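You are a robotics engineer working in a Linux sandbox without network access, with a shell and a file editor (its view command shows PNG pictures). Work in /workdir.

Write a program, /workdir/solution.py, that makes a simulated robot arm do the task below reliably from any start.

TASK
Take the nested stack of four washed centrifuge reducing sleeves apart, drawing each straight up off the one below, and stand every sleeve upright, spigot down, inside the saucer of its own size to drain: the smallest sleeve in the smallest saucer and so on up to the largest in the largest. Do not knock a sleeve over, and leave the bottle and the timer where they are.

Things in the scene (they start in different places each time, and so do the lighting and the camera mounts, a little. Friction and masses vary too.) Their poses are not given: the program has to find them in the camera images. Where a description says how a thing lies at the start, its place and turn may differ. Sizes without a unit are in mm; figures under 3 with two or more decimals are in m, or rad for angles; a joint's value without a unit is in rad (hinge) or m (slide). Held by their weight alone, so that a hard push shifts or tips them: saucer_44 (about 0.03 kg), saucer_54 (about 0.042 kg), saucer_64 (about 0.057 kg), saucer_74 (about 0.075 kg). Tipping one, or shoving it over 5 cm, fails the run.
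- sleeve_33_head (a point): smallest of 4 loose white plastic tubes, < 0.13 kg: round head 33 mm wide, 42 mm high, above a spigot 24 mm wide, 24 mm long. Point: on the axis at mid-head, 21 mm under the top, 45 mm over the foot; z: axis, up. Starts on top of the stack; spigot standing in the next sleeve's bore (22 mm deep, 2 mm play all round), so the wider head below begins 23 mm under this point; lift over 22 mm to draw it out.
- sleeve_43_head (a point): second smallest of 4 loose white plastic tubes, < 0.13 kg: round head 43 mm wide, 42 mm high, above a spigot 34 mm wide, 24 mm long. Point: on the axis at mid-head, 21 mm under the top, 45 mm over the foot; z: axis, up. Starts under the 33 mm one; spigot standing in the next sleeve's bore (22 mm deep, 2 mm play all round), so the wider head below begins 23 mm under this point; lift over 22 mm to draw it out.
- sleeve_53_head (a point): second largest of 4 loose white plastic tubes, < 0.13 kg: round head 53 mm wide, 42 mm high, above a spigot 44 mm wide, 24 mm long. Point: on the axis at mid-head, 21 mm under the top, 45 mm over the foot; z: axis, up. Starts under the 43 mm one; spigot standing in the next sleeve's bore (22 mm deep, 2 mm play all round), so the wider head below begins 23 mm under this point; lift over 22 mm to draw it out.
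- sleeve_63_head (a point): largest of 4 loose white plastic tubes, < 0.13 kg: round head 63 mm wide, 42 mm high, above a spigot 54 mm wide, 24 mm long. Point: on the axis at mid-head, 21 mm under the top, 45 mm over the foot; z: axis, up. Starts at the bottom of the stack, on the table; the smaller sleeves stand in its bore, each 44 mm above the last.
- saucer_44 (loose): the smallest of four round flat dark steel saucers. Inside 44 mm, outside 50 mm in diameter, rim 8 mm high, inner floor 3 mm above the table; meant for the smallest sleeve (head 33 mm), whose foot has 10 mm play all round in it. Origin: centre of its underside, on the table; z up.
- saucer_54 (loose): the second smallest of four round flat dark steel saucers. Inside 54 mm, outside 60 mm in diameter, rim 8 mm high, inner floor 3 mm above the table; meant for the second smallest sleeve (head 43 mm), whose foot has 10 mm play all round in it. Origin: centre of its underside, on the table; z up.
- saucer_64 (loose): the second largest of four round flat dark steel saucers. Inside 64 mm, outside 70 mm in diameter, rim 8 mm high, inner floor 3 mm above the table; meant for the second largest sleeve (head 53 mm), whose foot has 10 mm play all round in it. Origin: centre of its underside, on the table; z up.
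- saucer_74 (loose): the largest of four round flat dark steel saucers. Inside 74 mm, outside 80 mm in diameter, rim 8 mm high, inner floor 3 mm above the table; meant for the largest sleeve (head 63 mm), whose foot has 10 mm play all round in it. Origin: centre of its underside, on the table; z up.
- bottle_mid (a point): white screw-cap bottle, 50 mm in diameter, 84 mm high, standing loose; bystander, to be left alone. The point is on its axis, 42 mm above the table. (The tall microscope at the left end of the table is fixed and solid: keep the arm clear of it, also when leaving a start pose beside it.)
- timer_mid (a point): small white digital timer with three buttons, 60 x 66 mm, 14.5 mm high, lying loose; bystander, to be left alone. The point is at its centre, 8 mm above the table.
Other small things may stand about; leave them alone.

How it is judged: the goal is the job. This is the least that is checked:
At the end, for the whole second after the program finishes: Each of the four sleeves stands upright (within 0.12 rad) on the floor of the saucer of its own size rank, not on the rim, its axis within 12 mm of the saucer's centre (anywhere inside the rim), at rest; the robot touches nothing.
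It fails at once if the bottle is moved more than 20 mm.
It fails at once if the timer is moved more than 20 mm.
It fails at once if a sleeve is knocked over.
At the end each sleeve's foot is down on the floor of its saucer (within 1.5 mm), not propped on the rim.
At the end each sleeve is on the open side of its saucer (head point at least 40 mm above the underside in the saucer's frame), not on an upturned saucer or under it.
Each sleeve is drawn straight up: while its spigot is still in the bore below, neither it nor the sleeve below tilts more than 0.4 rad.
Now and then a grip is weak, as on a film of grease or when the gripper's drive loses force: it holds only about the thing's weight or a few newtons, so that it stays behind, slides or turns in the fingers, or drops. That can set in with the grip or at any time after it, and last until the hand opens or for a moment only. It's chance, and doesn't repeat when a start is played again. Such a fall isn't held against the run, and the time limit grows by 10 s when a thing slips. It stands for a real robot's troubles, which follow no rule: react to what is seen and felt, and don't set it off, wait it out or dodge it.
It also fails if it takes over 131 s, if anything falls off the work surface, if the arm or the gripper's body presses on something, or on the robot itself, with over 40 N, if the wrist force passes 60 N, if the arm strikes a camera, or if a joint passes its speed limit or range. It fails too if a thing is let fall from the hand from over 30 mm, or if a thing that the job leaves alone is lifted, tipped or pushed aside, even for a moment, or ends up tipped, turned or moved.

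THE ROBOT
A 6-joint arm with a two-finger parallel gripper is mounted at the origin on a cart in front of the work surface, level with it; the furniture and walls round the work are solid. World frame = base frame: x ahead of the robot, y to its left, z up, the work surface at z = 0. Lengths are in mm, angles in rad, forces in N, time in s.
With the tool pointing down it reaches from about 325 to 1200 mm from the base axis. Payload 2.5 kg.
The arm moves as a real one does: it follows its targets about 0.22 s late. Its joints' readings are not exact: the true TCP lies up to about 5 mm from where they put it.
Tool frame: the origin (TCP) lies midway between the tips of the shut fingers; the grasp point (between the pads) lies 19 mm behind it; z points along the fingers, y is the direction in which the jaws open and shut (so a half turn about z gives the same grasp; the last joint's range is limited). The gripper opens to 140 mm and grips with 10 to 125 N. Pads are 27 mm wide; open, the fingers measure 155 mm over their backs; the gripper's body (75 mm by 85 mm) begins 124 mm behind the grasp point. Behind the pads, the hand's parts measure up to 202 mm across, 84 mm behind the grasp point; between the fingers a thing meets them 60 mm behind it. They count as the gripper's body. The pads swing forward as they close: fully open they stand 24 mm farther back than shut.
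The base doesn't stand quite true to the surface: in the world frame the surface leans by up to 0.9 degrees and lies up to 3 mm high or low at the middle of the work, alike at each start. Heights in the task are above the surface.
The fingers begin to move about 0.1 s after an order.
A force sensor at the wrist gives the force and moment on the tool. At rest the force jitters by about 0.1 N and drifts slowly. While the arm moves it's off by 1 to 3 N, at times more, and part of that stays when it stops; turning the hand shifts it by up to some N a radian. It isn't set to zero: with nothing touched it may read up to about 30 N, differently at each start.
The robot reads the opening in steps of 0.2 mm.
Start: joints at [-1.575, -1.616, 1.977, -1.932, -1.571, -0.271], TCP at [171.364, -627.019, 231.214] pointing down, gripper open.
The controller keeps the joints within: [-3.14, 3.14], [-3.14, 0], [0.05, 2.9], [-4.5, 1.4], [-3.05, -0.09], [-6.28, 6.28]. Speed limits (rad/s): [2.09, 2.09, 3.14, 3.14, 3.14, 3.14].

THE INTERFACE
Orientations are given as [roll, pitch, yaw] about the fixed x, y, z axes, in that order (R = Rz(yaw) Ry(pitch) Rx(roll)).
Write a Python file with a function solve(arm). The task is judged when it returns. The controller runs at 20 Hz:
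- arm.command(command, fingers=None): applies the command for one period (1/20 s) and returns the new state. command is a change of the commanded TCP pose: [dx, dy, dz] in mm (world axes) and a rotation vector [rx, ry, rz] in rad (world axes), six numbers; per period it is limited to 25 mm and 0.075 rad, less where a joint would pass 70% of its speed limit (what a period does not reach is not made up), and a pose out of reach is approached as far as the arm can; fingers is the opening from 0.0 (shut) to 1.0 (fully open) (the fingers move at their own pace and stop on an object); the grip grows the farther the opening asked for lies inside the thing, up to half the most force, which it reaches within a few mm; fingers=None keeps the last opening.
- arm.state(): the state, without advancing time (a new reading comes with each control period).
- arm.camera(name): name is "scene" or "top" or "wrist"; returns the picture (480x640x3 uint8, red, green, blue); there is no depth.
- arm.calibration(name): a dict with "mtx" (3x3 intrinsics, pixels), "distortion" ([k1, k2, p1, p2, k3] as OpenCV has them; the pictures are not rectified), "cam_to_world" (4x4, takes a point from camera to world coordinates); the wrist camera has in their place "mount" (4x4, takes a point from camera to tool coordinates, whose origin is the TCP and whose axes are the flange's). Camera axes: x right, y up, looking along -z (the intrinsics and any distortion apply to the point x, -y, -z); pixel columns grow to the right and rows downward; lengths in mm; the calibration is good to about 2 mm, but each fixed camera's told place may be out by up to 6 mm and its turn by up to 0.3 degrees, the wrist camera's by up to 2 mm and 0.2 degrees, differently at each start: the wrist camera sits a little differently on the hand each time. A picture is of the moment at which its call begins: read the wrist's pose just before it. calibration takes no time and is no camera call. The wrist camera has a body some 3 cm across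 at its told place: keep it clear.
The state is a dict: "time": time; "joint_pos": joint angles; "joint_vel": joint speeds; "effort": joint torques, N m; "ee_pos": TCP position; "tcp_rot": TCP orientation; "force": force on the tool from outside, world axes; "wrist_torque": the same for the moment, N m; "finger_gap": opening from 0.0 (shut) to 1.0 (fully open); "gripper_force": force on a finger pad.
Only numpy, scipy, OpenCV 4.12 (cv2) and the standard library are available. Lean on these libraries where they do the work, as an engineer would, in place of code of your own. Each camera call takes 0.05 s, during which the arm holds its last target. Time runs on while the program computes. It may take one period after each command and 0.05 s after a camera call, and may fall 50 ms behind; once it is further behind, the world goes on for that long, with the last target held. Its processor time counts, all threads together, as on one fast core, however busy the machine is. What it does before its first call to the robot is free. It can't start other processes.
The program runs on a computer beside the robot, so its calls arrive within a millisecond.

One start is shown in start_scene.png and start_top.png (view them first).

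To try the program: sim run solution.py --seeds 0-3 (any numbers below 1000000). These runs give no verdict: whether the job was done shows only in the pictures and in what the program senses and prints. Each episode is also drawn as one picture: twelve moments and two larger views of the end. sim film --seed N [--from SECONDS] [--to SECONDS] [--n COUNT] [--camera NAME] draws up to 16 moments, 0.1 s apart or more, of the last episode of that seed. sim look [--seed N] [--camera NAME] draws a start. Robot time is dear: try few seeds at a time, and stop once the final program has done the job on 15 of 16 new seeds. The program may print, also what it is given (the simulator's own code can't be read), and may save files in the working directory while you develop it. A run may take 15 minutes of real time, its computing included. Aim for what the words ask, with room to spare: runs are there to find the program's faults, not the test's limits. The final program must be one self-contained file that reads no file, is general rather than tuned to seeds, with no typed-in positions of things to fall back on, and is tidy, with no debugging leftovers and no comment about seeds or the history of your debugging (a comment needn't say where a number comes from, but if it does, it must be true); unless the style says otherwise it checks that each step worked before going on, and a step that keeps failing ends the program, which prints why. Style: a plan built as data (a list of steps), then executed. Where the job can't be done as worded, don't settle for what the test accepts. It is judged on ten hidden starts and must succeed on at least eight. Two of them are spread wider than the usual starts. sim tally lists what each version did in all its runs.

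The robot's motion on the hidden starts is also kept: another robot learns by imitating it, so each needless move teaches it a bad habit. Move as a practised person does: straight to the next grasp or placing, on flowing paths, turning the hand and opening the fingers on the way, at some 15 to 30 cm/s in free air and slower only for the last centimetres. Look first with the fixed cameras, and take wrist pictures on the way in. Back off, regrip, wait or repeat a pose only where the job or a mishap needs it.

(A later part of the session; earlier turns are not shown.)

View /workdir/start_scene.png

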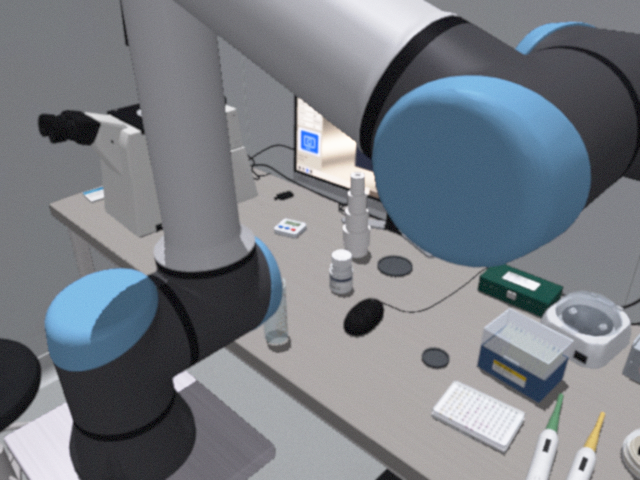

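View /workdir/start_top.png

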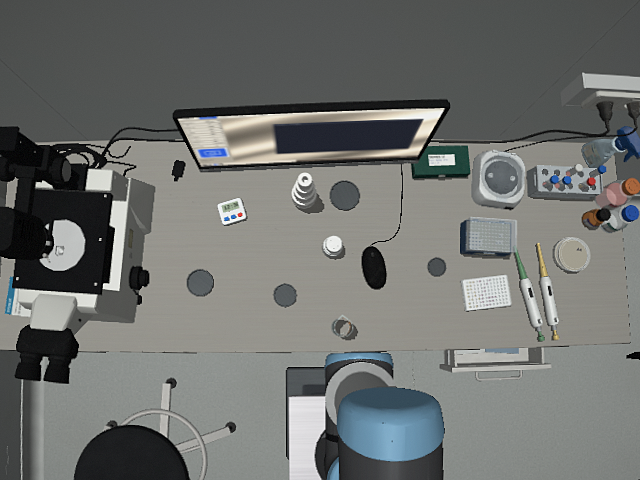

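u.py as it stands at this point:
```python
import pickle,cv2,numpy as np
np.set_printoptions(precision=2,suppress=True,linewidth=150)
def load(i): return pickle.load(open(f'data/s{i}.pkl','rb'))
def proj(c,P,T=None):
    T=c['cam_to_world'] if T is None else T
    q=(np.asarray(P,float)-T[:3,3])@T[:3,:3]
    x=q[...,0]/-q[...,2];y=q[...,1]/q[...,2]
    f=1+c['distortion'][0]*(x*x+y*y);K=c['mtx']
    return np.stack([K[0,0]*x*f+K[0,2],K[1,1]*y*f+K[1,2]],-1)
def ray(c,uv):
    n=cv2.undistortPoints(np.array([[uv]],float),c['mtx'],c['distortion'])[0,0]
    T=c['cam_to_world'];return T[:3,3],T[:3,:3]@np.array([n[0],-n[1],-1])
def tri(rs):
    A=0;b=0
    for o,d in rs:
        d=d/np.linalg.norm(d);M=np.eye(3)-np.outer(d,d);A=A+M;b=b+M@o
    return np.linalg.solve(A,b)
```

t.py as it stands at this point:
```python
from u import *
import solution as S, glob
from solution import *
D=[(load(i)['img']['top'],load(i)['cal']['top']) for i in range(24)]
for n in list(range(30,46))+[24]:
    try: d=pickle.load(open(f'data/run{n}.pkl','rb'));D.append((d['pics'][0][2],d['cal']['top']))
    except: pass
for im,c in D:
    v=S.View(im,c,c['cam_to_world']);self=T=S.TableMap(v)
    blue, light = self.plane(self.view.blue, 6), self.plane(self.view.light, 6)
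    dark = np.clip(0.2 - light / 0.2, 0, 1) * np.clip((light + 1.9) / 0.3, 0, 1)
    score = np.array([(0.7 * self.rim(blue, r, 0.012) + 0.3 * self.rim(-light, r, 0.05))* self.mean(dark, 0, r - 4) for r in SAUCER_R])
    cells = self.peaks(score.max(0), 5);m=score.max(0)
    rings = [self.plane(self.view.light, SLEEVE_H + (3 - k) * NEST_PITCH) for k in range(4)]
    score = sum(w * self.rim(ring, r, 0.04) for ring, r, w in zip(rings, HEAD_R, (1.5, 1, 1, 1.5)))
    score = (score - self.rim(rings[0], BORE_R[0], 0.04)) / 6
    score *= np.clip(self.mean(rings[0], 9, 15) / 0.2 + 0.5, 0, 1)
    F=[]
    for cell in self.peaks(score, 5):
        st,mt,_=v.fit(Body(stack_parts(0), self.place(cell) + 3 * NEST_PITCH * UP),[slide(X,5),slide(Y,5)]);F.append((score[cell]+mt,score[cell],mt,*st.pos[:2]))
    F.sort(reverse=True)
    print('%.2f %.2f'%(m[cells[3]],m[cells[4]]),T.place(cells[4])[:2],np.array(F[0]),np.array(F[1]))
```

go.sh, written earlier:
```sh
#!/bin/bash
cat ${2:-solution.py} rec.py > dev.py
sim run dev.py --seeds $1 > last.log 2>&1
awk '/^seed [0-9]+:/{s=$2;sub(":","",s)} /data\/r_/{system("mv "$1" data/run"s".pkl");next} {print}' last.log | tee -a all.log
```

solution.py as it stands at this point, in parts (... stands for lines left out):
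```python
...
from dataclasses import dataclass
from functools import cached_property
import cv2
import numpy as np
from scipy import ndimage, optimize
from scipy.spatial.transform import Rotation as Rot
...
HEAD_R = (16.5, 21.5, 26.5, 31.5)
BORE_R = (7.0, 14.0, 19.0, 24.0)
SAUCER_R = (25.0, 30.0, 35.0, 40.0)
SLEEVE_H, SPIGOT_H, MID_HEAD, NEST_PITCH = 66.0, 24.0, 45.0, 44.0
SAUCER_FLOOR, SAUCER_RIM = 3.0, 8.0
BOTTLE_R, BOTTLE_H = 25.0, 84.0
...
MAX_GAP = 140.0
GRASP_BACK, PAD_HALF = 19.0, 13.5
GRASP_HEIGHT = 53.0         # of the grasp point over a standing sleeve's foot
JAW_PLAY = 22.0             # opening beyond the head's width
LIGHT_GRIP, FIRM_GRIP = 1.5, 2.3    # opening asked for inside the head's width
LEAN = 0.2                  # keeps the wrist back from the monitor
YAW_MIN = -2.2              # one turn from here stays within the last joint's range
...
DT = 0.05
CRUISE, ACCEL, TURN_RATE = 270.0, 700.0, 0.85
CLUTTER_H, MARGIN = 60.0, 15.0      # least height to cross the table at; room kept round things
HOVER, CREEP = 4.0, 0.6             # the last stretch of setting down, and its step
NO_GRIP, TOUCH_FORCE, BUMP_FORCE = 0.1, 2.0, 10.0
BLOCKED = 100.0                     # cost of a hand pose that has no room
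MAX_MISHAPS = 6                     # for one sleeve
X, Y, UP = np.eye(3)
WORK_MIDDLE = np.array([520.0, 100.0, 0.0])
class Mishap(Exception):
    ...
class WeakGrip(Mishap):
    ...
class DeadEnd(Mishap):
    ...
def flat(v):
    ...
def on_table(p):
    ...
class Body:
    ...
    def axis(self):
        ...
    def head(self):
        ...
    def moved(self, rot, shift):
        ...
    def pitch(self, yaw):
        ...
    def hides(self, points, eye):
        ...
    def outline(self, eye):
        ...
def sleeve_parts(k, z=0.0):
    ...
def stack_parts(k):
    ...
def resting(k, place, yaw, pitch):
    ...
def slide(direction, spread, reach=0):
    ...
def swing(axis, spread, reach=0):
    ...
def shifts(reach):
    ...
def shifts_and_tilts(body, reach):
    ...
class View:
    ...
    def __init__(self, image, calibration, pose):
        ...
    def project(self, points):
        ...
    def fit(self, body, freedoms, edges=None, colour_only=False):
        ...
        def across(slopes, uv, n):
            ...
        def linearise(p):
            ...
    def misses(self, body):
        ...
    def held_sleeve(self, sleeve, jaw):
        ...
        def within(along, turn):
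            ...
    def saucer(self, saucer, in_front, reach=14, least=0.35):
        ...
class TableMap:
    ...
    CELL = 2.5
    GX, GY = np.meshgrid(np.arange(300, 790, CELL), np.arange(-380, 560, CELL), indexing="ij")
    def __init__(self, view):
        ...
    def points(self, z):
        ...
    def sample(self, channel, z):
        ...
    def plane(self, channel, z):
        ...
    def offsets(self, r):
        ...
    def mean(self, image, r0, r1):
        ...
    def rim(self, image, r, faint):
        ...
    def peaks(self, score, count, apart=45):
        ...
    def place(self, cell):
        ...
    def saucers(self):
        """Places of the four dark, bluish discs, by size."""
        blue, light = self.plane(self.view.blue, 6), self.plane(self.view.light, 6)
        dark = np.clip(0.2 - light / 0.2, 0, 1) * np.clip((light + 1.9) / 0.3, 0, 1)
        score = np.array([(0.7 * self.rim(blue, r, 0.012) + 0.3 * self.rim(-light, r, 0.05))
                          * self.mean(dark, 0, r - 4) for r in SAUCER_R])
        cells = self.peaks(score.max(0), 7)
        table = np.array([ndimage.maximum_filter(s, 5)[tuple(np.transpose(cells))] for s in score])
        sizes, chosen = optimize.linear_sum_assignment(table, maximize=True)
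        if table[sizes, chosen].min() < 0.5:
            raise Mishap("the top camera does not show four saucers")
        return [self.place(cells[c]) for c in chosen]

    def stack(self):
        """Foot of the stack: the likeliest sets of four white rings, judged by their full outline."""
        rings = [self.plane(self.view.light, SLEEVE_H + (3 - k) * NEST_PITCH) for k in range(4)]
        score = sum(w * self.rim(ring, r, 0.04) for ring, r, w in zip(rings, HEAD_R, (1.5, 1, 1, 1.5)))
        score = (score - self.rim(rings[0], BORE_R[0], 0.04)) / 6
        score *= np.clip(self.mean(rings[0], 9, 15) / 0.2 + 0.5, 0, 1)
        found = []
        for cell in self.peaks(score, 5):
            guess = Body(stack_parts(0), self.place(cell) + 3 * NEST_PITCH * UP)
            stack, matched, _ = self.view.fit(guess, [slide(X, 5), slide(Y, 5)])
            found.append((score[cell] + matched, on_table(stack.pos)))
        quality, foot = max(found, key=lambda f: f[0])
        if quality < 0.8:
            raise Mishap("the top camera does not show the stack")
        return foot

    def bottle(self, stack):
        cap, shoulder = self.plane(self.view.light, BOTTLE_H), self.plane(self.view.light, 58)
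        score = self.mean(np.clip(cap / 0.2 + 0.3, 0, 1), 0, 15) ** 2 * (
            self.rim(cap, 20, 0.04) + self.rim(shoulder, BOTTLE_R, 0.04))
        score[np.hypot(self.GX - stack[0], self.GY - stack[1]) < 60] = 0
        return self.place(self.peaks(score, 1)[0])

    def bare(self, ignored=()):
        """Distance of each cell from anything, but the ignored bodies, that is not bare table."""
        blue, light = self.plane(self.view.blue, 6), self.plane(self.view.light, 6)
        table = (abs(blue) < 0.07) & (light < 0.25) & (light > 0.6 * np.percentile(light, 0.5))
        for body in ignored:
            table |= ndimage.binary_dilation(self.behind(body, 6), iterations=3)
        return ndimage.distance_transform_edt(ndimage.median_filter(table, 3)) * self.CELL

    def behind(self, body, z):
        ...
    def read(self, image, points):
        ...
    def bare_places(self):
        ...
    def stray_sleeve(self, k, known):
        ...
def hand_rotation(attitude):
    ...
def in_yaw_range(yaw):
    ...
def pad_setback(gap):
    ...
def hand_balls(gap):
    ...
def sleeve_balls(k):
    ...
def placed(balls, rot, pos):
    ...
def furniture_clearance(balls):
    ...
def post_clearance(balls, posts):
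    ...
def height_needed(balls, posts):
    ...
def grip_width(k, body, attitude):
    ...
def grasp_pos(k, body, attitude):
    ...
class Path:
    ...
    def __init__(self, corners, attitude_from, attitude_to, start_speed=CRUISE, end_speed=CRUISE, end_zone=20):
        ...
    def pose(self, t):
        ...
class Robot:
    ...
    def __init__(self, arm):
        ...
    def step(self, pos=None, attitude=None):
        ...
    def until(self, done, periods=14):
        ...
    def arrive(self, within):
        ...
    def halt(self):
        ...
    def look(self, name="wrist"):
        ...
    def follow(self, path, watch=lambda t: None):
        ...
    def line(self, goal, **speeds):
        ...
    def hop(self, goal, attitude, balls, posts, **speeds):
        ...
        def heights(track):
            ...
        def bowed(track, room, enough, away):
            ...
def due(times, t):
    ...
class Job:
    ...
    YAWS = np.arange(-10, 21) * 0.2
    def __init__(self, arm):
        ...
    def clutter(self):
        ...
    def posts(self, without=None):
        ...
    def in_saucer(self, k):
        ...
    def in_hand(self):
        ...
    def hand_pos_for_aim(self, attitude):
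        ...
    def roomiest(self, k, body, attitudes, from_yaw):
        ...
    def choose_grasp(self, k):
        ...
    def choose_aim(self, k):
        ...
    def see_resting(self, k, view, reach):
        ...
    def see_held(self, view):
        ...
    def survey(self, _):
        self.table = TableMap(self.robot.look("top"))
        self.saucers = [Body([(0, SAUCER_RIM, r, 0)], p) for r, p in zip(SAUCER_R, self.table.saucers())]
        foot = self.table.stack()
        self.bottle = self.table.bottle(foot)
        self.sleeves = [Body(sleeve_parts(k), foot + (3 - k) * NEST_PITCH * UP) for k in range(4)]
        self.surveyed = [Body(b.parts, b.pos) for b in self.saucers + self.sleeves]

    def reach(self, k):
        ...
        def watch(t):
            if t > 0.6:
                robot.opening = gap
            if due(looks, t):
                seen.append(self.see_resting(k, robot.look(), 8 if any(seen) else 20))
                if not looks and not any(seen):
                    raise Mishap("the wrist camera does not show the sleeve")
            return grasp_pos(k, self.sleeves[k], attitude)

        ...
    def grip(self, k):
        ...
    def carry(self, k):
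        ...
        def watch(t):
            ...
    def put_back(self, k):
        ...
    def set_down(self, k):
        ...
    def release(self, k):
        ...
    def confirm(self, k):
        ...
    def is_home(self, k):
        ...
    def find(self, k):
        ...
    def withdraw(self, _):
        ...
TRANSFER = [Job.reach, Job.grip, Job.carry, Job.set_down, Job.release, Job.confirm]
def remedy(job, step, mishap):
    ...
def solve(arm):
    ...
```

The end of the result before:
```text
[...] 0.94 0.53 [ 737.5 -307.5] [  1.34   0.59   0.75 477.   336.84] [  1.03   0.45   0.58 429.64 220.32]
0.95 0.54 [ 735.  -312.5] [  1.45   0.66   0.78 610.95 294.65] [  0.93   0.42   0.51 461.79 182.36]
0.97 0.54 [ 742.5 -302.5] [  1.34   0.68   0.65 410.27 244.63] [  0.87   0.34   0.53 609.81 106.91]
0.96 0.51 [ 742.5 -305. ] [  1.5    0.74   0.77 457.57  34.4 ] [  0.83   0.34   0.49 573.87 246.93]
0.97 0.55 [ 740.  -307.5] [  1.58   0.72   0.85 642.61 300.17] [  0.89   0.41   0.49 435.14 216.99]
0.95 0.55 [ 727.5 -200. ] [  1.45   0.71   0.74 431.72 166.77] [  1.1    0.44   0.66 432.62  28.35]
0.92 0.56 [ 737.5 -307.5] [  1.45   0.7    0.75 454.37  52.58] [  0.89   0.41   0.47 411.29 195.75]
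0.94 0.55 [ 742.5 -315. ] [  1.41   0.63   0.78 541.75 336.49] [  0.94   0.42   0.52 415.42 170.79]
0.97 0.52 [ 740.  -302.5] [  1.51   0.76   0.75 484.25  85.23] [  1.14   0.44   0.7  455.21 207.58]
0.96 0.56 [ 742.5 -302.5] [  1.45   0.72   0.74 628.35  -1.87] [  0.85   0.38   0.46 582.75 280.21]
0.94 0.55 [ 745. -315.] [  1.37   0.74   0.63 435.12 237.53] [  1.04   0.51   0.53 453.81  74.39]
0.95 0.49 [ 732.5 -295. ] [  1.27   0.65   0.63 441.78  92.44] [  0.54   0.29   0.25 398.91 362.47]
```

```bash
cd /workdir; python3 - <<'E'
s=open('solution.py').read()
def rep(a,b,n=1):
    global s
    assert s.count(a)>=1,a
    s=s.replace(a,b) if n==0 else s.replace(a,b,n)
def between(a,b,new):
    global s
    i=s.index(a);j=s.index(b,i);s=s[:i]+new+s[j:]
between("    def stack(self):","    def bare(self",'''    def stack_and_bottle(self):
        """Feet of the stack (four white rings) and the bottle (a white cap), the best pair of the two."""
        rings = [self.plane(self.view.light, SLEEVE_H + (3 - k) * NEST_PITCH) for k in range(4)]
        ringed = sum(w * self.rim(ring, r, 0.04) for ring, r, w in zip(rings, HEAD_R, (1.5, 1, 1, 1.5)))
        ringed = (ringed - self.rim(rings[0], BORE_R[0], 0.04)) / 6
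        ringed *= np.clip(self.mean(rings[0], 9, 15) / 0.2 + 0.5, 0, 1)
        cap, shoulder = self.plane(self.view.light, BOTTLE_H), self.plane(self.view.light, 58)
        capped = (self.rim(cap, 20, 0.04) + self.rim(shoulder, BOTTLE_R, 0.04)) / 2
        capped *= self.mean(np.clip(cap / 0.2 + 0.3, 0, 1), 0, 15) ** 2
        pairs = []
        for cell in self.peaks(ringed, 5):
            guess = Body(stack_parts(0), self.place(cell) + 3 * NEST_PITCH * UP)
            stack, matched, _ = self.view.fit(guess, [slide(X, 5), slide(Y, 5)])
            others = capped * (np.hypot(self.GX - stack.pos[0], self.GY - stack.pos[1]) > 60)
            pairs.append((ringed[cell] + matched + others.max(), on_table(stack.pos),
                          self.place(self.peaks(others, 1)[0])))
        quality, stack, bottle = max(pairs, key=lambda pair: pair[0])
        if quality < 1.4:
            raise Mishap("the top camera does not show the stack and the bottle")
        return stack, bottle

''')
rep("""        foot = self.table.stack()
        self.bottle = self.table.bottle(foot)
""","""        foot, self.bottle = self.table.stack_and_bottle()
""")
rep("cells = self.peaks(score.max(0), 7)","cells = self.peaks(score.max(0) * (self.GX < 720), 7)")
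rep("""                if not looks and not any(seen):
                    raise Mishap("the wrist camera does not show the sleeve")
""","""                if not any(seen):
                    if not looks:
                        robot.halt()
                        raise Mishap("the wrist camera does not show the sleeve")
                    looks.append(min(t + 0.1, looks[0]))
""")
open('solution.py','w').write(s)
E
cp solution.py debug.py
python3 - <<'E'
import re
s=open('/workdir/debug.py').read()
s=re.sub(r'\n *print\("(  |touch)[^\n]*','',s)
open('/workdir/solution.py','w').write(s)
E
grep -n print solution.py; cat > t.py <<'E'
from u import *
import solution as S
for i in range(24):
    d=load(i);c=d['cal']['top'];T=S.TableMap(S.View(d['img']['top'],c,c['cam_to_world']));print(i,*[x[:2].round() for x in T.stack_and_bottle()],end='; ')
E
python3 t.py; sed -n '/^class Robot/,$p' solution.py; awk 'length>120' solution.py
```

```bash
cd /workdir; ./go.sh 100-107 debug.py > /dev/null; grep -vE '^ +(saucer|rest|touch|stands|held) |printed:|drawn|data/' last.log | sed 's/(forces smoothed.*limit)//'; grep stands last.log; grep rest last.log | awk '{print $(NF-1),$NF}' | sort -n | head -5;  grep rest last.log | awk '{print $NF}' | sort -n | head -5; grep held last.log | awk '{print $5}' | sort -n | head -4; grep touch last.log | awk '{print $NF}' | sort -n | xargs
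```

```text
960:            print(f"{step.__name__} ({k}): {mishap}")
962:                print("Stopped: this could not be put right.")
968:    print("All four sleeves stand in their saucers.")
0 [571. 284.] [632. -88.]; 1 [405. 268.] [595. -25.]; 2 [680. 123.] [500.  62.]; 3 [407. 244.] [512.  78.]; 4 [650. 172.] [458.  88.]; 5 [477. 350.] [635. 135.]; 6 [617. 159.] [448. 345.]; 7 [470. 107.] [478. 258.]; 8 [454.  62.] [ 415. -202.]; 9 [655. 167.] [460. 375.]; 10 [ 480. -154.] [652. 148.]; 11 [ 392. -159.] [572. 340.]; 12 [585.  10.] [528.  92.]; 13 [642. 119.] [428. 385.]; 14 [421. 162.] [445. 320.]; 15 [432. 266.] [622. 145.]; 16 [ 484. -178.] [622. 235.]; 17 [654. -39.] [455.  58.]; 18 [608. 279.] [455. 258.]; 19 [507.  48.] [620. 338.]; 20 [379. 323.] [460. 202.]; 21 [ 458. -227.] [680. -20.]; 22 [640. -49.] [635. 338.]; 23 [606.  15.] [620. 260.]; class Robot:
    """The arm, with the pose and opening last commanded."""

    def __init__(self, arm):
        self.arm = arm
        self.calibration = {name: arm.calibration(name) for name in ("top", "wrist")}
        self.state = arm.state()
        self.target, self.target_rot, self.opening = self.pos, self.rot, self.gap
        self.travel = np.zeros(3)       # in the last period
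        _, lean, yaw = self.state["tcp_rot"]
        self.attitude = np.array([in_yaw_range(yaw - np.pi), lean])

    pos = property(lambda self: np.array(self.state["ee_pos"]))
    rot = property(lambda self: Rot.from_euler("xyz", self.state["tcp_rot"]))
    gap = property(lambda self: self.state["finger_gap"] * MAX_GAP)
    force = property(lambda self: np.array(self.state["force"]))
    grip_force = property(lambda self: self.state["gripper_force"])

    def step(self, pos=None, attitude=None):
        if attitude is not None:
            self.attitude = attitude
        move = np.zeros(3) if pos is None else pos - self.target
        turn = (hand_rotation(self.attitude) * self.target_rot.inv()).as_rotvec()
        move *= 24.5 / max(np.linalg.norm(move), 24.5)
        turn *= 0.073 / max(np.linalg.norm(turn), 0.073)
        self.state = self.arm.state()
        before = self.pos
        self.state = self.arm.command(np.r_[move, turn], float(np.clip(self.opening / MAX_GAP, 0, 1)))
        self.travel = self.pos - before
        self.target, self.target_rot = self.target + move, Rot.from_rotvec(turn) * self.target_rot

    def until(self, done, periods=14):
        """Hold the target until done() is true; says whether it came true."""
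        for _ in range(periods):
            if done():
                return True
            self.step()
        return done()

    def arrive(self, within):
        if not self.until(lambda: np.linalg.norm(self.pos - self.target) < within):
            self.target, self.target_rot = self.pos, self.rot
            raise Mishap("the arm did not reach its target")

    def halt(self):
        """Stop as soon as the arm can without reversing, rather than at the target it lags behind."""
        stop = self.pos + 2.5 * self.travel
        for _ in range(3):
            self.step(stop)

    def look(self, name="wrist"):
        self.state = self.arm.state()
        calibration = self.calibration[name]
        if name == "wrist":
            tool = np.eye(4)
            tool[:3, :3], tool[:3, 3] = self.rot.as_matrix(), self.pos
            pose = tool @ calibration["mount"]
        else:
            pose = calibration["cam_to_world"]
        return View(self.arm.camera(name), calibration, pose)

    def follow(self, path, watch=lambda t: None):
        """Run along the path.  watch(t) is called each period and may return a corrected end."""
        t, shift, wanted, usual = 0.0, np.zeros(3), np.zeros(3), self.force
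        clock, behind = self.arm.state()["time"], 0.0
        while t < path.duration or np.linalg.norm(wanted - shift) > 0.1:
            behind = min(behind + self.arm.state()["time"] - clock, DT)     # lost on a picture
            catch_up = min(behind, DT / 3)
            t, behind = t + DT + catch_up, behind - catch_up
            shift += (wanted - shift) * 3 / max(np.linalg.norm(wanted - shift), 3)
            pos, attitude = path.pose(t)
            self.step(pos + shift, attitude)
            clock = self.state["time"]
            if t > 0.3 and np.linalg.norm(self.force - usual) > BUMP_FORCE:
                back = self.pos + 5 * UP
                for _ in range(4):
                    self.step(back)
                raise Mishap("the hand bumped into something")
            usual += (self.force - usual) * (0.1 if t > 0.3 else 1)
            end = watch(t)
            if end is not None:
                wanted = end - path.end

    def line(self, goal, **speeds):
        return Path([self.target, goal], self.attitude, self.attitude, **speeds)

    def hop(self, goal, attitude, balls, posts, **speeds):
        """Path that rises, crosses over what stands in the way and comes straight down on goal."""
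        start, u = self.target, np.linspace(0, 1, 31)
        arch = np.sin(np.pi * u)
        hands = [placed(balls, hand_rotation(self.attitude + a * np.subtract(attitude, self.attitude)), 0) for a in u]

        def heights(track):
            return np.array([height_needed(hand + np.r_[p, 0], posts) for hand, p in zip(hands, track)])

        def bowed(track, room, enough, away):
            """The track bent in its middle so that it has enough room, or as much as at its ends."""
            lack = ((min(enough, room[0], room[-1]) - room)[1:-1] / arch[1:-1]).max().clip(0, 120)
            return track + lack * arch[:, None] * away / np.linalg.norm(away, axis=1)[:, None]

        track = flat(start) + u[:, None] * flat(goal - start)
        track = bowed(track, np.linalg.norm(track, axis=1), 450, track)         # round the base
        if np.abs(np.subtract(attitude, self.attitude)).max() > 0.3:            # room to turn the hand
            lifted = track + np.maximum(heights(track), min(start[2], goal[2]))[:, None] * UP
            room = np.array([furniture_clearance(hand + np.r_[p, 0]) for hand, p in zip(hands, lifted)])
            track = bowed(track, room, MARGIN, WORK_MIDDLE - track)
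        z = heights(track)
        z = ndimage.maximum_filter1d(z, 3) + 5
        z[0], z[-1] = max(z[0] + MARGIN, start[2]), max(z[-1] + MARGIN, goal[2])
        for i in range(len(u) - 1):                                             # taut over the obstacles
            z[i + 1] = z[i] + ((z[i + 1:] - z[i]) / np.arange(1, len(u) - i)).max()
        return Path([start, *(track + z[:, None] * UP), goal], self.attitude, attitude, **speeds)


def due(times, t):
    """Whether any of the times has come; those that have are struck off."""
    count = len(times)
    times[:] = [when for when in times if when > t]
    return len(times) < count


# ---------------------------------------------------------------- the job

class Job:
    """What is known of the things, and the steps of the plan."""
    YAWS = np.arange(-10, 21) * 0.2

    def __init__(self, arm):
        self.robot = Robot(arm)
        self.table, self.bottle, self.saucers, self.sleeves = None, None, [], []
        self.surveyed = []          # the saucers and sleeves where the top camera saw them
        self.nested = [True] * 4
        self.saucer_seen = [False] * 4
        self.offset = np.zeros(3)   # from the top camera's places to the wrist camera's
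        self.level = 0.0            # height of the table as the wrist camera tells it
        self.upset = []             # sleeves that a falling one has moved out of their saucers
        self.parking = False        # whether the sleeve has to be laid down and gripped afresh
        self.width = 0.0            # of the sleeve between the jaws
        self.held = None            # the gripped sleeve, in the tool frame
        self.aim = None             # the pose in which to set it down

    # What stands where, and how to hold the hand.

    @cached_property
    def clutter(self):
        """Distances from the low things on the table that the fingertips must not come down on."""
        return self.table.bare(self.surveyed)

    def posts(self, without=None):
        sleeves = [(*s.head[:2], HEAD_R[k], s.head[2] + (SLEEVE_H - MID_HEAD if s.axis[2] > 0.95 else HEAD_R[k]))
                   for k, s in enumerate(self.sleeves) if k != without]
        return np.array(sleeves + [(*self.bottle[:2], BOTTLE_R + 5, BOTTLE_H)])

    def in_saucer(self, k):
        return Body(sleeve_parts(k), on_table(self.saucers[k].pos) + (SAUCER_FLOOR + self.level) * UP)

    def in_hand(self):
        return self.held.moved(self.robot.rot, self.robot.pos)

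    def hand_pos_for_aim(self, attitude):
        return self.aim.head - hand_rotation(attitude).apply(self.held.head)

    def roomiest(self, k, body, attitudes, from_yaw):
        """Cost and attitude of the best way to hold sleeve k in a pose: room first, then little turning."""
        posts = self.posts(k)
        posts = posts[np.hypot(*(posts[:, :2] - body.head[:2]).T) > 15]
        best = (np.inf, None)
        for effort, attitude in sorted((0.5 * abs(a[0] - from_yaw) + 0.3 * abs(a[0]), a) for a in attitudes):
            if effort >= best[0]:
                break
            balls = hand_balls(grip_width(k, body, attitude) + JAW_PLAY)
            hand = placed(balls, hand_rotation(attitude), grasp_pos(k, body, attitude))
            from_base = np.hypot(*hand[-1, :2]) - 325 - 200 * np.sin(attitude[1]) ** 2
            room = min(post_clearance(hand, posts), from_base,
                       *(furniture_clearance(hand + [0, 0, lift, 0]) for lift in (0, 60)))
            cost = effort + max(0, 22 - room) ** 2 / 100 + BLOCKED * (room < 2)
            if body.axis[2] < 0.8:
                low = hand[hand[:, 2] - hand[:, 3] < 42]
                free = self.table.read(self.clutter, low - np.r_[self.offset, 0]) - low[:, 3]
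                cost += 5 * max(0, 6 - free.min(initial=6))
            best = min(best, (cost, attitude))
        return best

    def choose_grasp(self, k):
        """The attitude to grip in, such that the sleeve can then be stood in its saucer.
        Failing that, one in which it can be parked, lying the right way round."""
        sleeve = self.sleeves[k]
        now = self.robot.attitude[0] if self.offset.any() else 0.0
        if sleeve.axis[2] > 0.8:
            direct = [(3 * abs(d), [(yaw, LEAN + d) for yaw in self.YAWS]) for d in (0, -0.1, 0.1, -0.2)]
            parks = []
        elif sleeve.axis[2] > -0.8:
            yaws = in_yaw_range(np.arctan2(sleeve.axis[1], sleeve.axis[0]) + np.pi * np.array([0, 1, 0.5, -0.5]))
            direct = [(abs(d), [(yaw, d - sleeve.pitch(yaw) / 2)]) for d in (0, -0.15, 0.15) for yaw in yaws[:2]]
            parks = [(6 + 2 * abs(lean) + 2 * (i > 1), [(yaw, lean)])
                     for i, yaw in enumerate(yaws) for lean in np.arange(-4, 5) * 0.2]
        else:
            direct, parks = [], [(0, [(yaw, lean) for yaw in self.YAWS for lean in (-np.pi / 4, np.pi / 4)])]
        best = (np.inf, None, False)
        for extra, attitudes in direct:
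            if extra < best[0]:
                cost, (yaw, lean) = self.roomiest(k, sleeve, attitudes, now)
                standing = [(y, lean + sleeve.pitch(yaw)) for y in self.YAWS]
                cost += self.roomiest(k, self.in_saucer(k), standing, yaw)[0]
                best = min(best, (extra + cost, (yaw, lean), False))
        for extra, attitudes in parks:
            cost, attitude = self.roomiest(k, sleeve, attitudes, now)
            best = min(best, (extra + cost, attitude, True))
        cost, attitude, self.parking = best
        if parks and cost >= BLOCKED:
            raise DeadEnd("there is no room to grip the sleeve where it lies")
        return attitude

    def choose_aim(self, k):
        """Set the pose to put the held sleeve down in; returns the hand's attitude there."""
        now, lean = self.robot.attitude
        upright = np.arctan2(-self.held.axis[0], -self.held.axis[2])    # the lean that stands it up
        if not self.parking:
            self.aim = self.in_saucer(k)
            return self.roomiest(k, self.aim, [(yaw, upright) for yaw in self.YAWS], now)[1]
        if self.width != SLEEVE_H:
            lean = upright - np.copysign(np.pi / 2, upright)
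        options = []
        for place, bare in self.table.bare_places():
            for yaw in self.YAWS[::2]:
                axis = hand_rotation((yaw, lean)).apply(self.held.axis)
                heading = np.arctan2(axis[1], axis[0])
                body = resting(k, place + self.offset, heading, np.pi / 2)
                righting = [(in_yaw_range(heading), -np.pi / 4), (in_yaw_range(heading + np.pi), np.pi / 4)]
                cost = self.roomiest(k, body, [(yaw, lean)], now)[0] + self.roomiest(k, body, righting, yaw)[0]
                options.append((cost + max(0, 70 - bare) / 5, (yaw, lean), body))
        _, attitude, self.aim = min(options, key=lambda o: o[0])
        return attitude

    # Keeping the picture of things up to date.

    def see_resting(self, k, view, reach):
        """Refit sleeve k, and any under it, where it is thought to be; says whether it is there."""
        sleeve = self.sleeves[k]
        model = Body(stack_parts(k), sleeve.pos) if self.nested[k] else sleeve
        fitted, matched, shown = view.fit(model, shifts(reach))
        if matched < 0.5 or shown < 0.6:
            return False
        shift = fitted.pos - sleeve.pos
        for body in self.sleeves[k:] if self.nested[k] else [sleeve]:
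            body.pos = body.pos + shift
        if not self.offset.any():
            for saucer in self.saucers:
                saucer.pos = on_table(saucer.pos + shift)
            self.bottle, self.offset = self.bottle + shift, shift
        return True

    def see_held(self, view):
        """Refit the sleeve in the hand; returns how far it has slid down and turned, if it has."""
        was = self.in_hand()
        now, matched = view.held_sleeve(was, self.robot.rot.apply(Y))
        slid, turned = (was.head - now.head) @ was.axis, (now.rot * was.rot.inv()).magnitude()
        if matched < 0.45 or (abs(slid) < 3.5 and turned < 0.15):
            return 0.0, 0.0
        back = self.robot.rot.inv()
        self.held = now.moved(back, -back.apply(self.robot.pos))
        return slid, turned

    # The steps.

    def survey(self, _):
        self.table = TableMap(self.robot.look("top"))
        self.saucers = [Body([(0, SAUCER_RIM, r, 0)], p) for r, p in zip(SAUCER_R, self.table.saucers())]
        foot, self.bottle = self.table.stack_and_bottle()
        self.sleeves = [Body(sleeve_parts(k), foot + (3 - k) * NEST_PITCH * UP) for k in range(4)]
        self.surveyed = [Body(b.parts, b.pos) for b in self.saucers + self.sleeves]

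    def reach(self, k):
        """Bring the open fingers round the head, correcting by wrist pictures on the way."""
        robot, attitude = self.robot, self.choose_grasp(k)
        self.width = grip_width(k, self.sleeves[k], attitude)
        gap, goal = self.width + JAW_PLAY, grasp_pos(k, self.sleeves[k], attitude)
        slowly = dict(end_speed=110) if self.nested[k] else dict(end_speed=40, end_zone=45)
        if np.linalg.norm(flat(goal - robot.target)) < 4 and np.allclose(attitude, robot.attitude, atol=0.01):
            path = robot.line(goal, **slowly)
        else:
            path = robot.hop(goal, attitude, hand_balls(gap), self.posts(), **slowly)
        looks, seen = [path.duration - t for t in ((0.8, 0.35) if self.nested[k] else (1.4, 1.0))], []

        def watch(t):
            if t > 0.6:
                robot.opening = gap
            if due(looks, t):
                seen.append(self.see_resting(k, robot.look(), 8 if any(seen) else 20))
                if not any(seen):
                    if not looks:
                        robot.halt()
                        raise Mishap("the wrist camera does not show the sleeve")
                    looks.append(min(t + 0.1, looks[0]))
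            return grasp_pos(k, self.sleeves[k], attitude)

        robot.follow(path, watch)
        robot.arrive(4)

    def grip(self, k):
        robot, width = self.robot, self.width
        robot.opening = width - LIGHT_GRIP
        robot.step()
        self.see_resting(k, robot.look(), 2)
        firm = robot.until(lambda: robot.grip_force > 6, 8)
        if not firm or abs(robot.gap - width) > 4:
            raise Mishap(f"the grip is {robot.grip_force:.0f} N at {robot.gap:.0f} mm")
        sleeve, back = self.sleeves[k], robot.rot.inv()
        if self.nested[k]:
            self.level = sleeve.pos[2] - on_table(sleeve.pos)[2] - (3 - k) * NEST_PITCH
        endwise = width == SLEEVE_H         # either way, the pads centre it and square it up
        axis = back.apply(sleeve.axis) * (Y if endwise else 1 - Y)
        rot = Rot.align_vectors(axis, UP)[0]
        along = SLEEVE_H / 2 if endwise else MID_HEAD
        middle = back.apply(sleeve.pos + along * sleeve.axis - robot.pos) * (1 - Y)
        self.held = Body(sleeve.parts, middle - rot.apply(along * UP), rot)

    def carry(self, k):
        """Draw the sleeve straight up and take it to just over its aim, watching it and the saucer."""
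        robot, attitude = self.robot, self.choose_aim(k)
        balls = np.r_[hand_balls(robot.gap), placed(sleeve_balls(k), self.held.rot, self.held.pos)]
        path = robot.hop(self.hand_pos_for_aim(attitude) + HOVER * UP, attitude, balls, self.posts(k),
                         start_speed=110, end_speed=90)
        looks = [0.33, *np.arange(path.duration - 0.3, 0.7, -0.55)]

        def watch(t):
            slid, turned, slack = 0.0, 0.0, robot.grip_force < 4
            if due(looks, t):
                view = robot.look()
                slid, turned = self.see_held(view)
                saucer = view.saucer(self.saucers[k], self.in_hand()) if t > path.duration - 1.5 else None
                if saucer and not self.parking:
                    self.saucers[k], self.saucer_seen[k] = saucer, True
                    self.aim = self.in_saucer(k)
            if slack or slid > 0:
                lifted = self.in_hand().head - self.sleeves[k].head
                if np.linalg.norm(flat(lifted)) < 4 and lifted[2] < 25:
                    raise WeakGrip("the grip gives way")
                robot.opening = self.width - FIRM_GRIP
            if robot.grip_force < NO_GRIP:
                robot.halt()
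                if robot.grip_force < NO_GRIP:
                    self.held = None
                    raise Mishap("the sleeve has left the fingers")
                self.see_held(robot.look())
                raise Mishap("the grip gave way for a moment")
            if turned > 0.15:
                raise Mishap("the sleeve has turned in the fingers")
            return self.hand_pos_for_aim(attitude) + HOVER * UP

        robot.follow(path, watch)
        if not (self.parking or self.saucer_seen[k]):
            raise Mishap("the wrist camera does not show the saucer")

    def put_back(self, k):
        """Lower a sleeve that is not properly held onto the place it came from."""
        robot = self.robot
        robot.halt()
        self.see_held(robot.look())
        self.aim = self.sleeves[k]
        height = (self.in_hand().head - self.aim.head)[2]
        if height > 2 and robot.grip_force > NO_GRIP:
            robot.follow(robot.line(robot.pos - max(height - HOVER, 1) * UP, end_speed=60))
            self.set_down(k)

    def set_down(self, k):
        """Creep down until the foot is felt to touch, or is seen to ride up in a slippery grip."""
        robot, forces = self.robot, []
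        robot.opening = self.width - LIGHT_GRIP
        expected = self.hand_pos_for_aim(robot.attitude)[2]
        for lowest in (expected - 7, expected - 14):
            while robot.target[2] > lowest:
                forces.append(robot.force[2])
                robot.step(robot.target - CREEP * UP)
                if robot.force[2] - np.median(forces) > TOUCH_FORCE:
                    robot.step(flat(robot.target) + (robot.pos[2] + 0.3) * UP)
                    return
            if robot.grip_force < NO_GRIP or any(self.see_held(robot.look())):
                return
        raise Mishap("the sleeve has not touched down")

    def release(self, k):
        robot = self.robot
        robot.opening, self.held = self.width + JAW_PLAY, None
        if not robot.until(lambda: robot.gap > self.width + 6):
            raise Mishap("the fingers do not open")

    def confirm(self, k):
        """See that the sleeve, let go, stands upright on its saucer's floor."""
        self.sleeves[k], self.nested[k] = self.aim, False
        if self.parking:
            raise Mishap("the sleeve is parked for a fresh grip")
        self.sleeves[k], matched, _ = self.robot.look().fit(self.aim, shifts_and_tilts(self.aim, 8))
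        if matched < 0.4 or not self.is_home(k):
            raise Mishap("the sleeve does not stand in its saucer")

    def is_home(self, k):
        sleeve = self.sleeves[k]
        return sleeve.axis[2] > np.cos(0.1) and np.linalg.norm(flat(sleeve.pos - self.saucers[k].pos)) < 8

    def find(self, k):
        """Look for a sleeve that is not where it should be: first in its last place, then from above."""
        robot, (x, y, _) = self.robot, self.robot.pos
        robot.opening = max(robot.opening, self.width + JAW_PLAY)
        robot.until(lambda: abs(robot.gap - robot.opening) < 1 and np.linalg.norm(robot.pos - robot.target) < 1)
        if self.nested[k] and self.see_resting(k, robot.look(), 8):
            return
        known = [s for j, s in enumerate(self.sleeves) if j != k] + [Body([(0, BOTTLE_H, BOTTLE_R, 0)], self.bottle)]
        lookouts = sorted(((a, b) for a in (440, 580) for b in (-120, 100, 330)), key=lambda p: abs(p[1] - y))
        for place in [(np.clip(x - 35, 440, 600), np.clip(y, -180, 330))] + lookouts:
            path = robot.hop(np.array([*place, 290]), (0, LEAN), hand_balls(robot.gap), self.posts())
            robot.follow(path)
            robot.opening = MAX_GAP
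            robot.until(lambda: robot.gap > MAX_GAP - 5 and np.linalg.norm(robot.pos - robot.target) < 2)
            view = robot.look()
            sleeve = TableMap(view).stray_sleeve(k, known)
            if sleeve:
                self.sleeves[k], self.nested[k] = sleeve, False
                self.saucers = [view.saucer(s, sleeve) or view.saucer(s, sleeve, 80, 0.6) or s for s in self.saucers]
                self.upset = [j for j, other in enumerate(self.sleeves) if j != k and not self.nested[j]
                              and self.is_home(j) and view.misses(other)]
                return
            if self.nested[k] and self.see_resting(k, view, 8):
                return
        raise Mishap("the sleeve is nowhere to be seen")

    def withdraw(self, _):
        self.robot.follow(self.robot.line(self.robot.target + 70 * UP))
        self.robot.arrive(3)


TRANSFER = [Job.reach, Job.grip, Job.carry, Job.set_down, Job.release, Job.confirm]


def remedy(job, step, mishap):
    """The steps that take the place of a sleeve's remaining ones after a mishap."""
    if step in (Job.survey, Job.withdraw):
        return [step]
    if isinstance(mishap, WeakGrip):
        return [Job.put_back, Job.release] + TRANSFER
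    if job.held is not None:
        return TRANSFER[TRANSFER.index(Job.carry):]
    return [Job.find] + TRANSFER


def solve(arm):
    job = Job(arm)
    plan = [(Job.survey, "start")] + [(step, k) for k in range(4) for step in TRANSFER] + [(Job.withdraw, "end")]
    mishaps = []
    while plan:
        step, k = plan.pop(0)
        try:
            step(job, k)
            if step is Job.find and not job.nested[k] and job.is_home(k):
                plan = [entry for entry in plan if entry[1] != k]
        except Mishap as mishap:
            mishaps.append(k)
            print(f"{step.__name__} ({k}): {mishap}")
            if isinstance(mishap, DeadEnd) or mishaps.count(k) > MAX_MISHAPS:
                print("Stopped: this could not be put right.")
                return
            plan = [(s, k) for s in remedy(job, step, mishap)] + [entry for entry in plan if entry[1] != k]
        while job.upset:
            j = job.upset.pop()
            plan[-1:-1] = [(s, j) for s in [Job.find] + TRANSFER]
    print("All four sleeves stand in their saucers.")
```

```text
seed 100: ran (27.92 s, 0.17 s of it while the program computed)
  peaks : {'wrist_N': 18.06, 'joint_speed': 0.41}
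    All four sleeves stand in their saucers.
seed 101: ran (26.52 s, 0.17 s of it while the program computed)
  peaks : {'wrist_N': 18.37, 'joint_speed': 0.42}
    All four sleeves stand in their saucers.
seed 102: ran (25.42 s, 0.12 s of it while the program computed)
  peaks : {'wrist_N': 17.98, 'joint_speed': 0.42}
    All four sleeves stand in their saucers.
seed 103: ran (25.57 s, 0.12 s of it while the program computed)
  peaks : {'wrist_N': 19.84, 'joint_speed': 0.4}
    All four sleeves stand in their saucers.
seed 104: ran (26.26 s, 0.11 s of it while the program computed)
  peaks : {'wrist_N': 20.41, 'joint_speed': 0.42}
    All four sleeves stand in their saucers.
seed 105: ran (29.26 s, 0.16 s of it while the program computed)
  peaks : {'wrist_N': 16.51, 'joint_speed': 0.35}
    All four sleeves stand in their saucers.
seed 106: ran (25.98 s, 0.13 s of it while the program computed)
  peaks : {'wrist_N': 17.54, 'joint_speed': 0.43}
    All four sleeves stand in their saucers.
seed 107: ran (27.82 s, 0.12 s of it while the program computed)
  peaks : {'wrist_N': 16.99, 'joint_speed': 0.41}
    All four sleeves stand in their saucers.
8 run
      stands 0 [ 1.4 -0.2  0.4] [-0.009  0.009  1.   ] 0.85
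      stands 1 [ 0.9 -0.5  0.4] [-0.007  0.014  1.   ] 0.88
      stands 2 [ 0.9 -0.   1. ] [-0.011  0.013  1.   ] 0.87
      stands 3 [ 0.8 -0.2  1. ] [-0.008  0.014  1.   ] 0.87
      stands 0 [1.1 0.2 0.8] [-0.014  0.009  1.   ] 0.87
      stands 1 [1.5 0.8 0.1] [-0.016  0.008  1.   ] 0.85
      stands 2 [ 1.1 -0.3 -0. ] [-0.008  0.013  1.   ] 0.85
      stands 3 [1.2 0.1 0.4] [-0.012  0.012  1.   ] 0.88
      stands 0 [ 1.7  0.2 -0.5] [-0.01   0.012  1.   ] 0.9
      stands 1 [ 1.5  0.4 -0.1] [-0.007  0.01   1.   ] 0.83
      stands 2 [ 1.5 -0.3 -0.3] [0.003 0.011 1.   ] 0.81
      stands 3 [0.3 0.3 1.1] [-0.009  0.009  1.   ] 0.82
      stands 0 [ 2.2  0.9 -0.4] [-0.014  0.012  1.   ] 0.9
      stands 1 [1.6 1.4 0.6] [-0.016  0.009  1.   ] 0.9
      stands 2 [2.  0.8 0.2] [-0.013  0.01   1.   ] 0.94
      stands 3 [1.3 1.4 0.3] [-0.011  0.008  1.   ] 0.89
      stands 0 [ 1.  -1.6  0.2] [-0.002  0.02   1.   ] 0.87
      stands 1 [ 1.3 -0.3  0.5] [-0.005  0.016  1.   ] 0.87
      stands 2 [ 1.2 -0.2  0.6] [-0.011  0.009  1.   ] 0.89
      stands 3 [ 1.7 -0.  -0.1] [-0.01   0.007  1.   ] 0.91
      stands 0 [1.1 1.2 0.2] [-0.008  0.015  1.   ] 0.87
      stands 1 [1.2 1.9 0.5] [-0.012  0.012  1.   ] 0.87
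      stands 2 [0.8 2.2 0.8] [-0.012  0.01   1.   ] 0.88
      stands 3 [1.  1.8 0.6] [-0.01   0.013  1.   ] 0.88
      stands 0 [ 1.5 -0.3 -0.1] [-0.01   0.011  1.   ] 0.88
      stands 1 [1.3 0.7 0.9] [-0.017  0.008  1.   ] 0.92
      stands 2 [1.7 0.5 0.3] [-0.015  0.01   1.   ] 0.92
      stands 3 [1.6 0.1 0.3] [-0.013  0.011  1.   ] 0.89
      stands 0 [1.5 0.4 0.7] [-0.014  0.013  1.   ] 0.9
      stands 1 [ 1.5 -0.1  0.3] [-0.012  0.017  1.   ] 0.9
      stands 2 [0.6 0.5 1. ] [-0.009  0.014  1.   ] 0.92
      stands 3 [1.2 0.4 0.8] [-0.006  0.015  1.   ] 0.92
0.52 1.0
0.73 1.0
0.77 0.55
0.77 0.84
0.78 1.0
0.55
0.63
0.69
0.71
0.73
0.46
0.46
0.48
0.57
11 11 11 11 11 11 11 11 11 11 11 12 12 12 12 12 12 12 12 12 12 12 12 12 12 12 12 12 12 12 12 12
```

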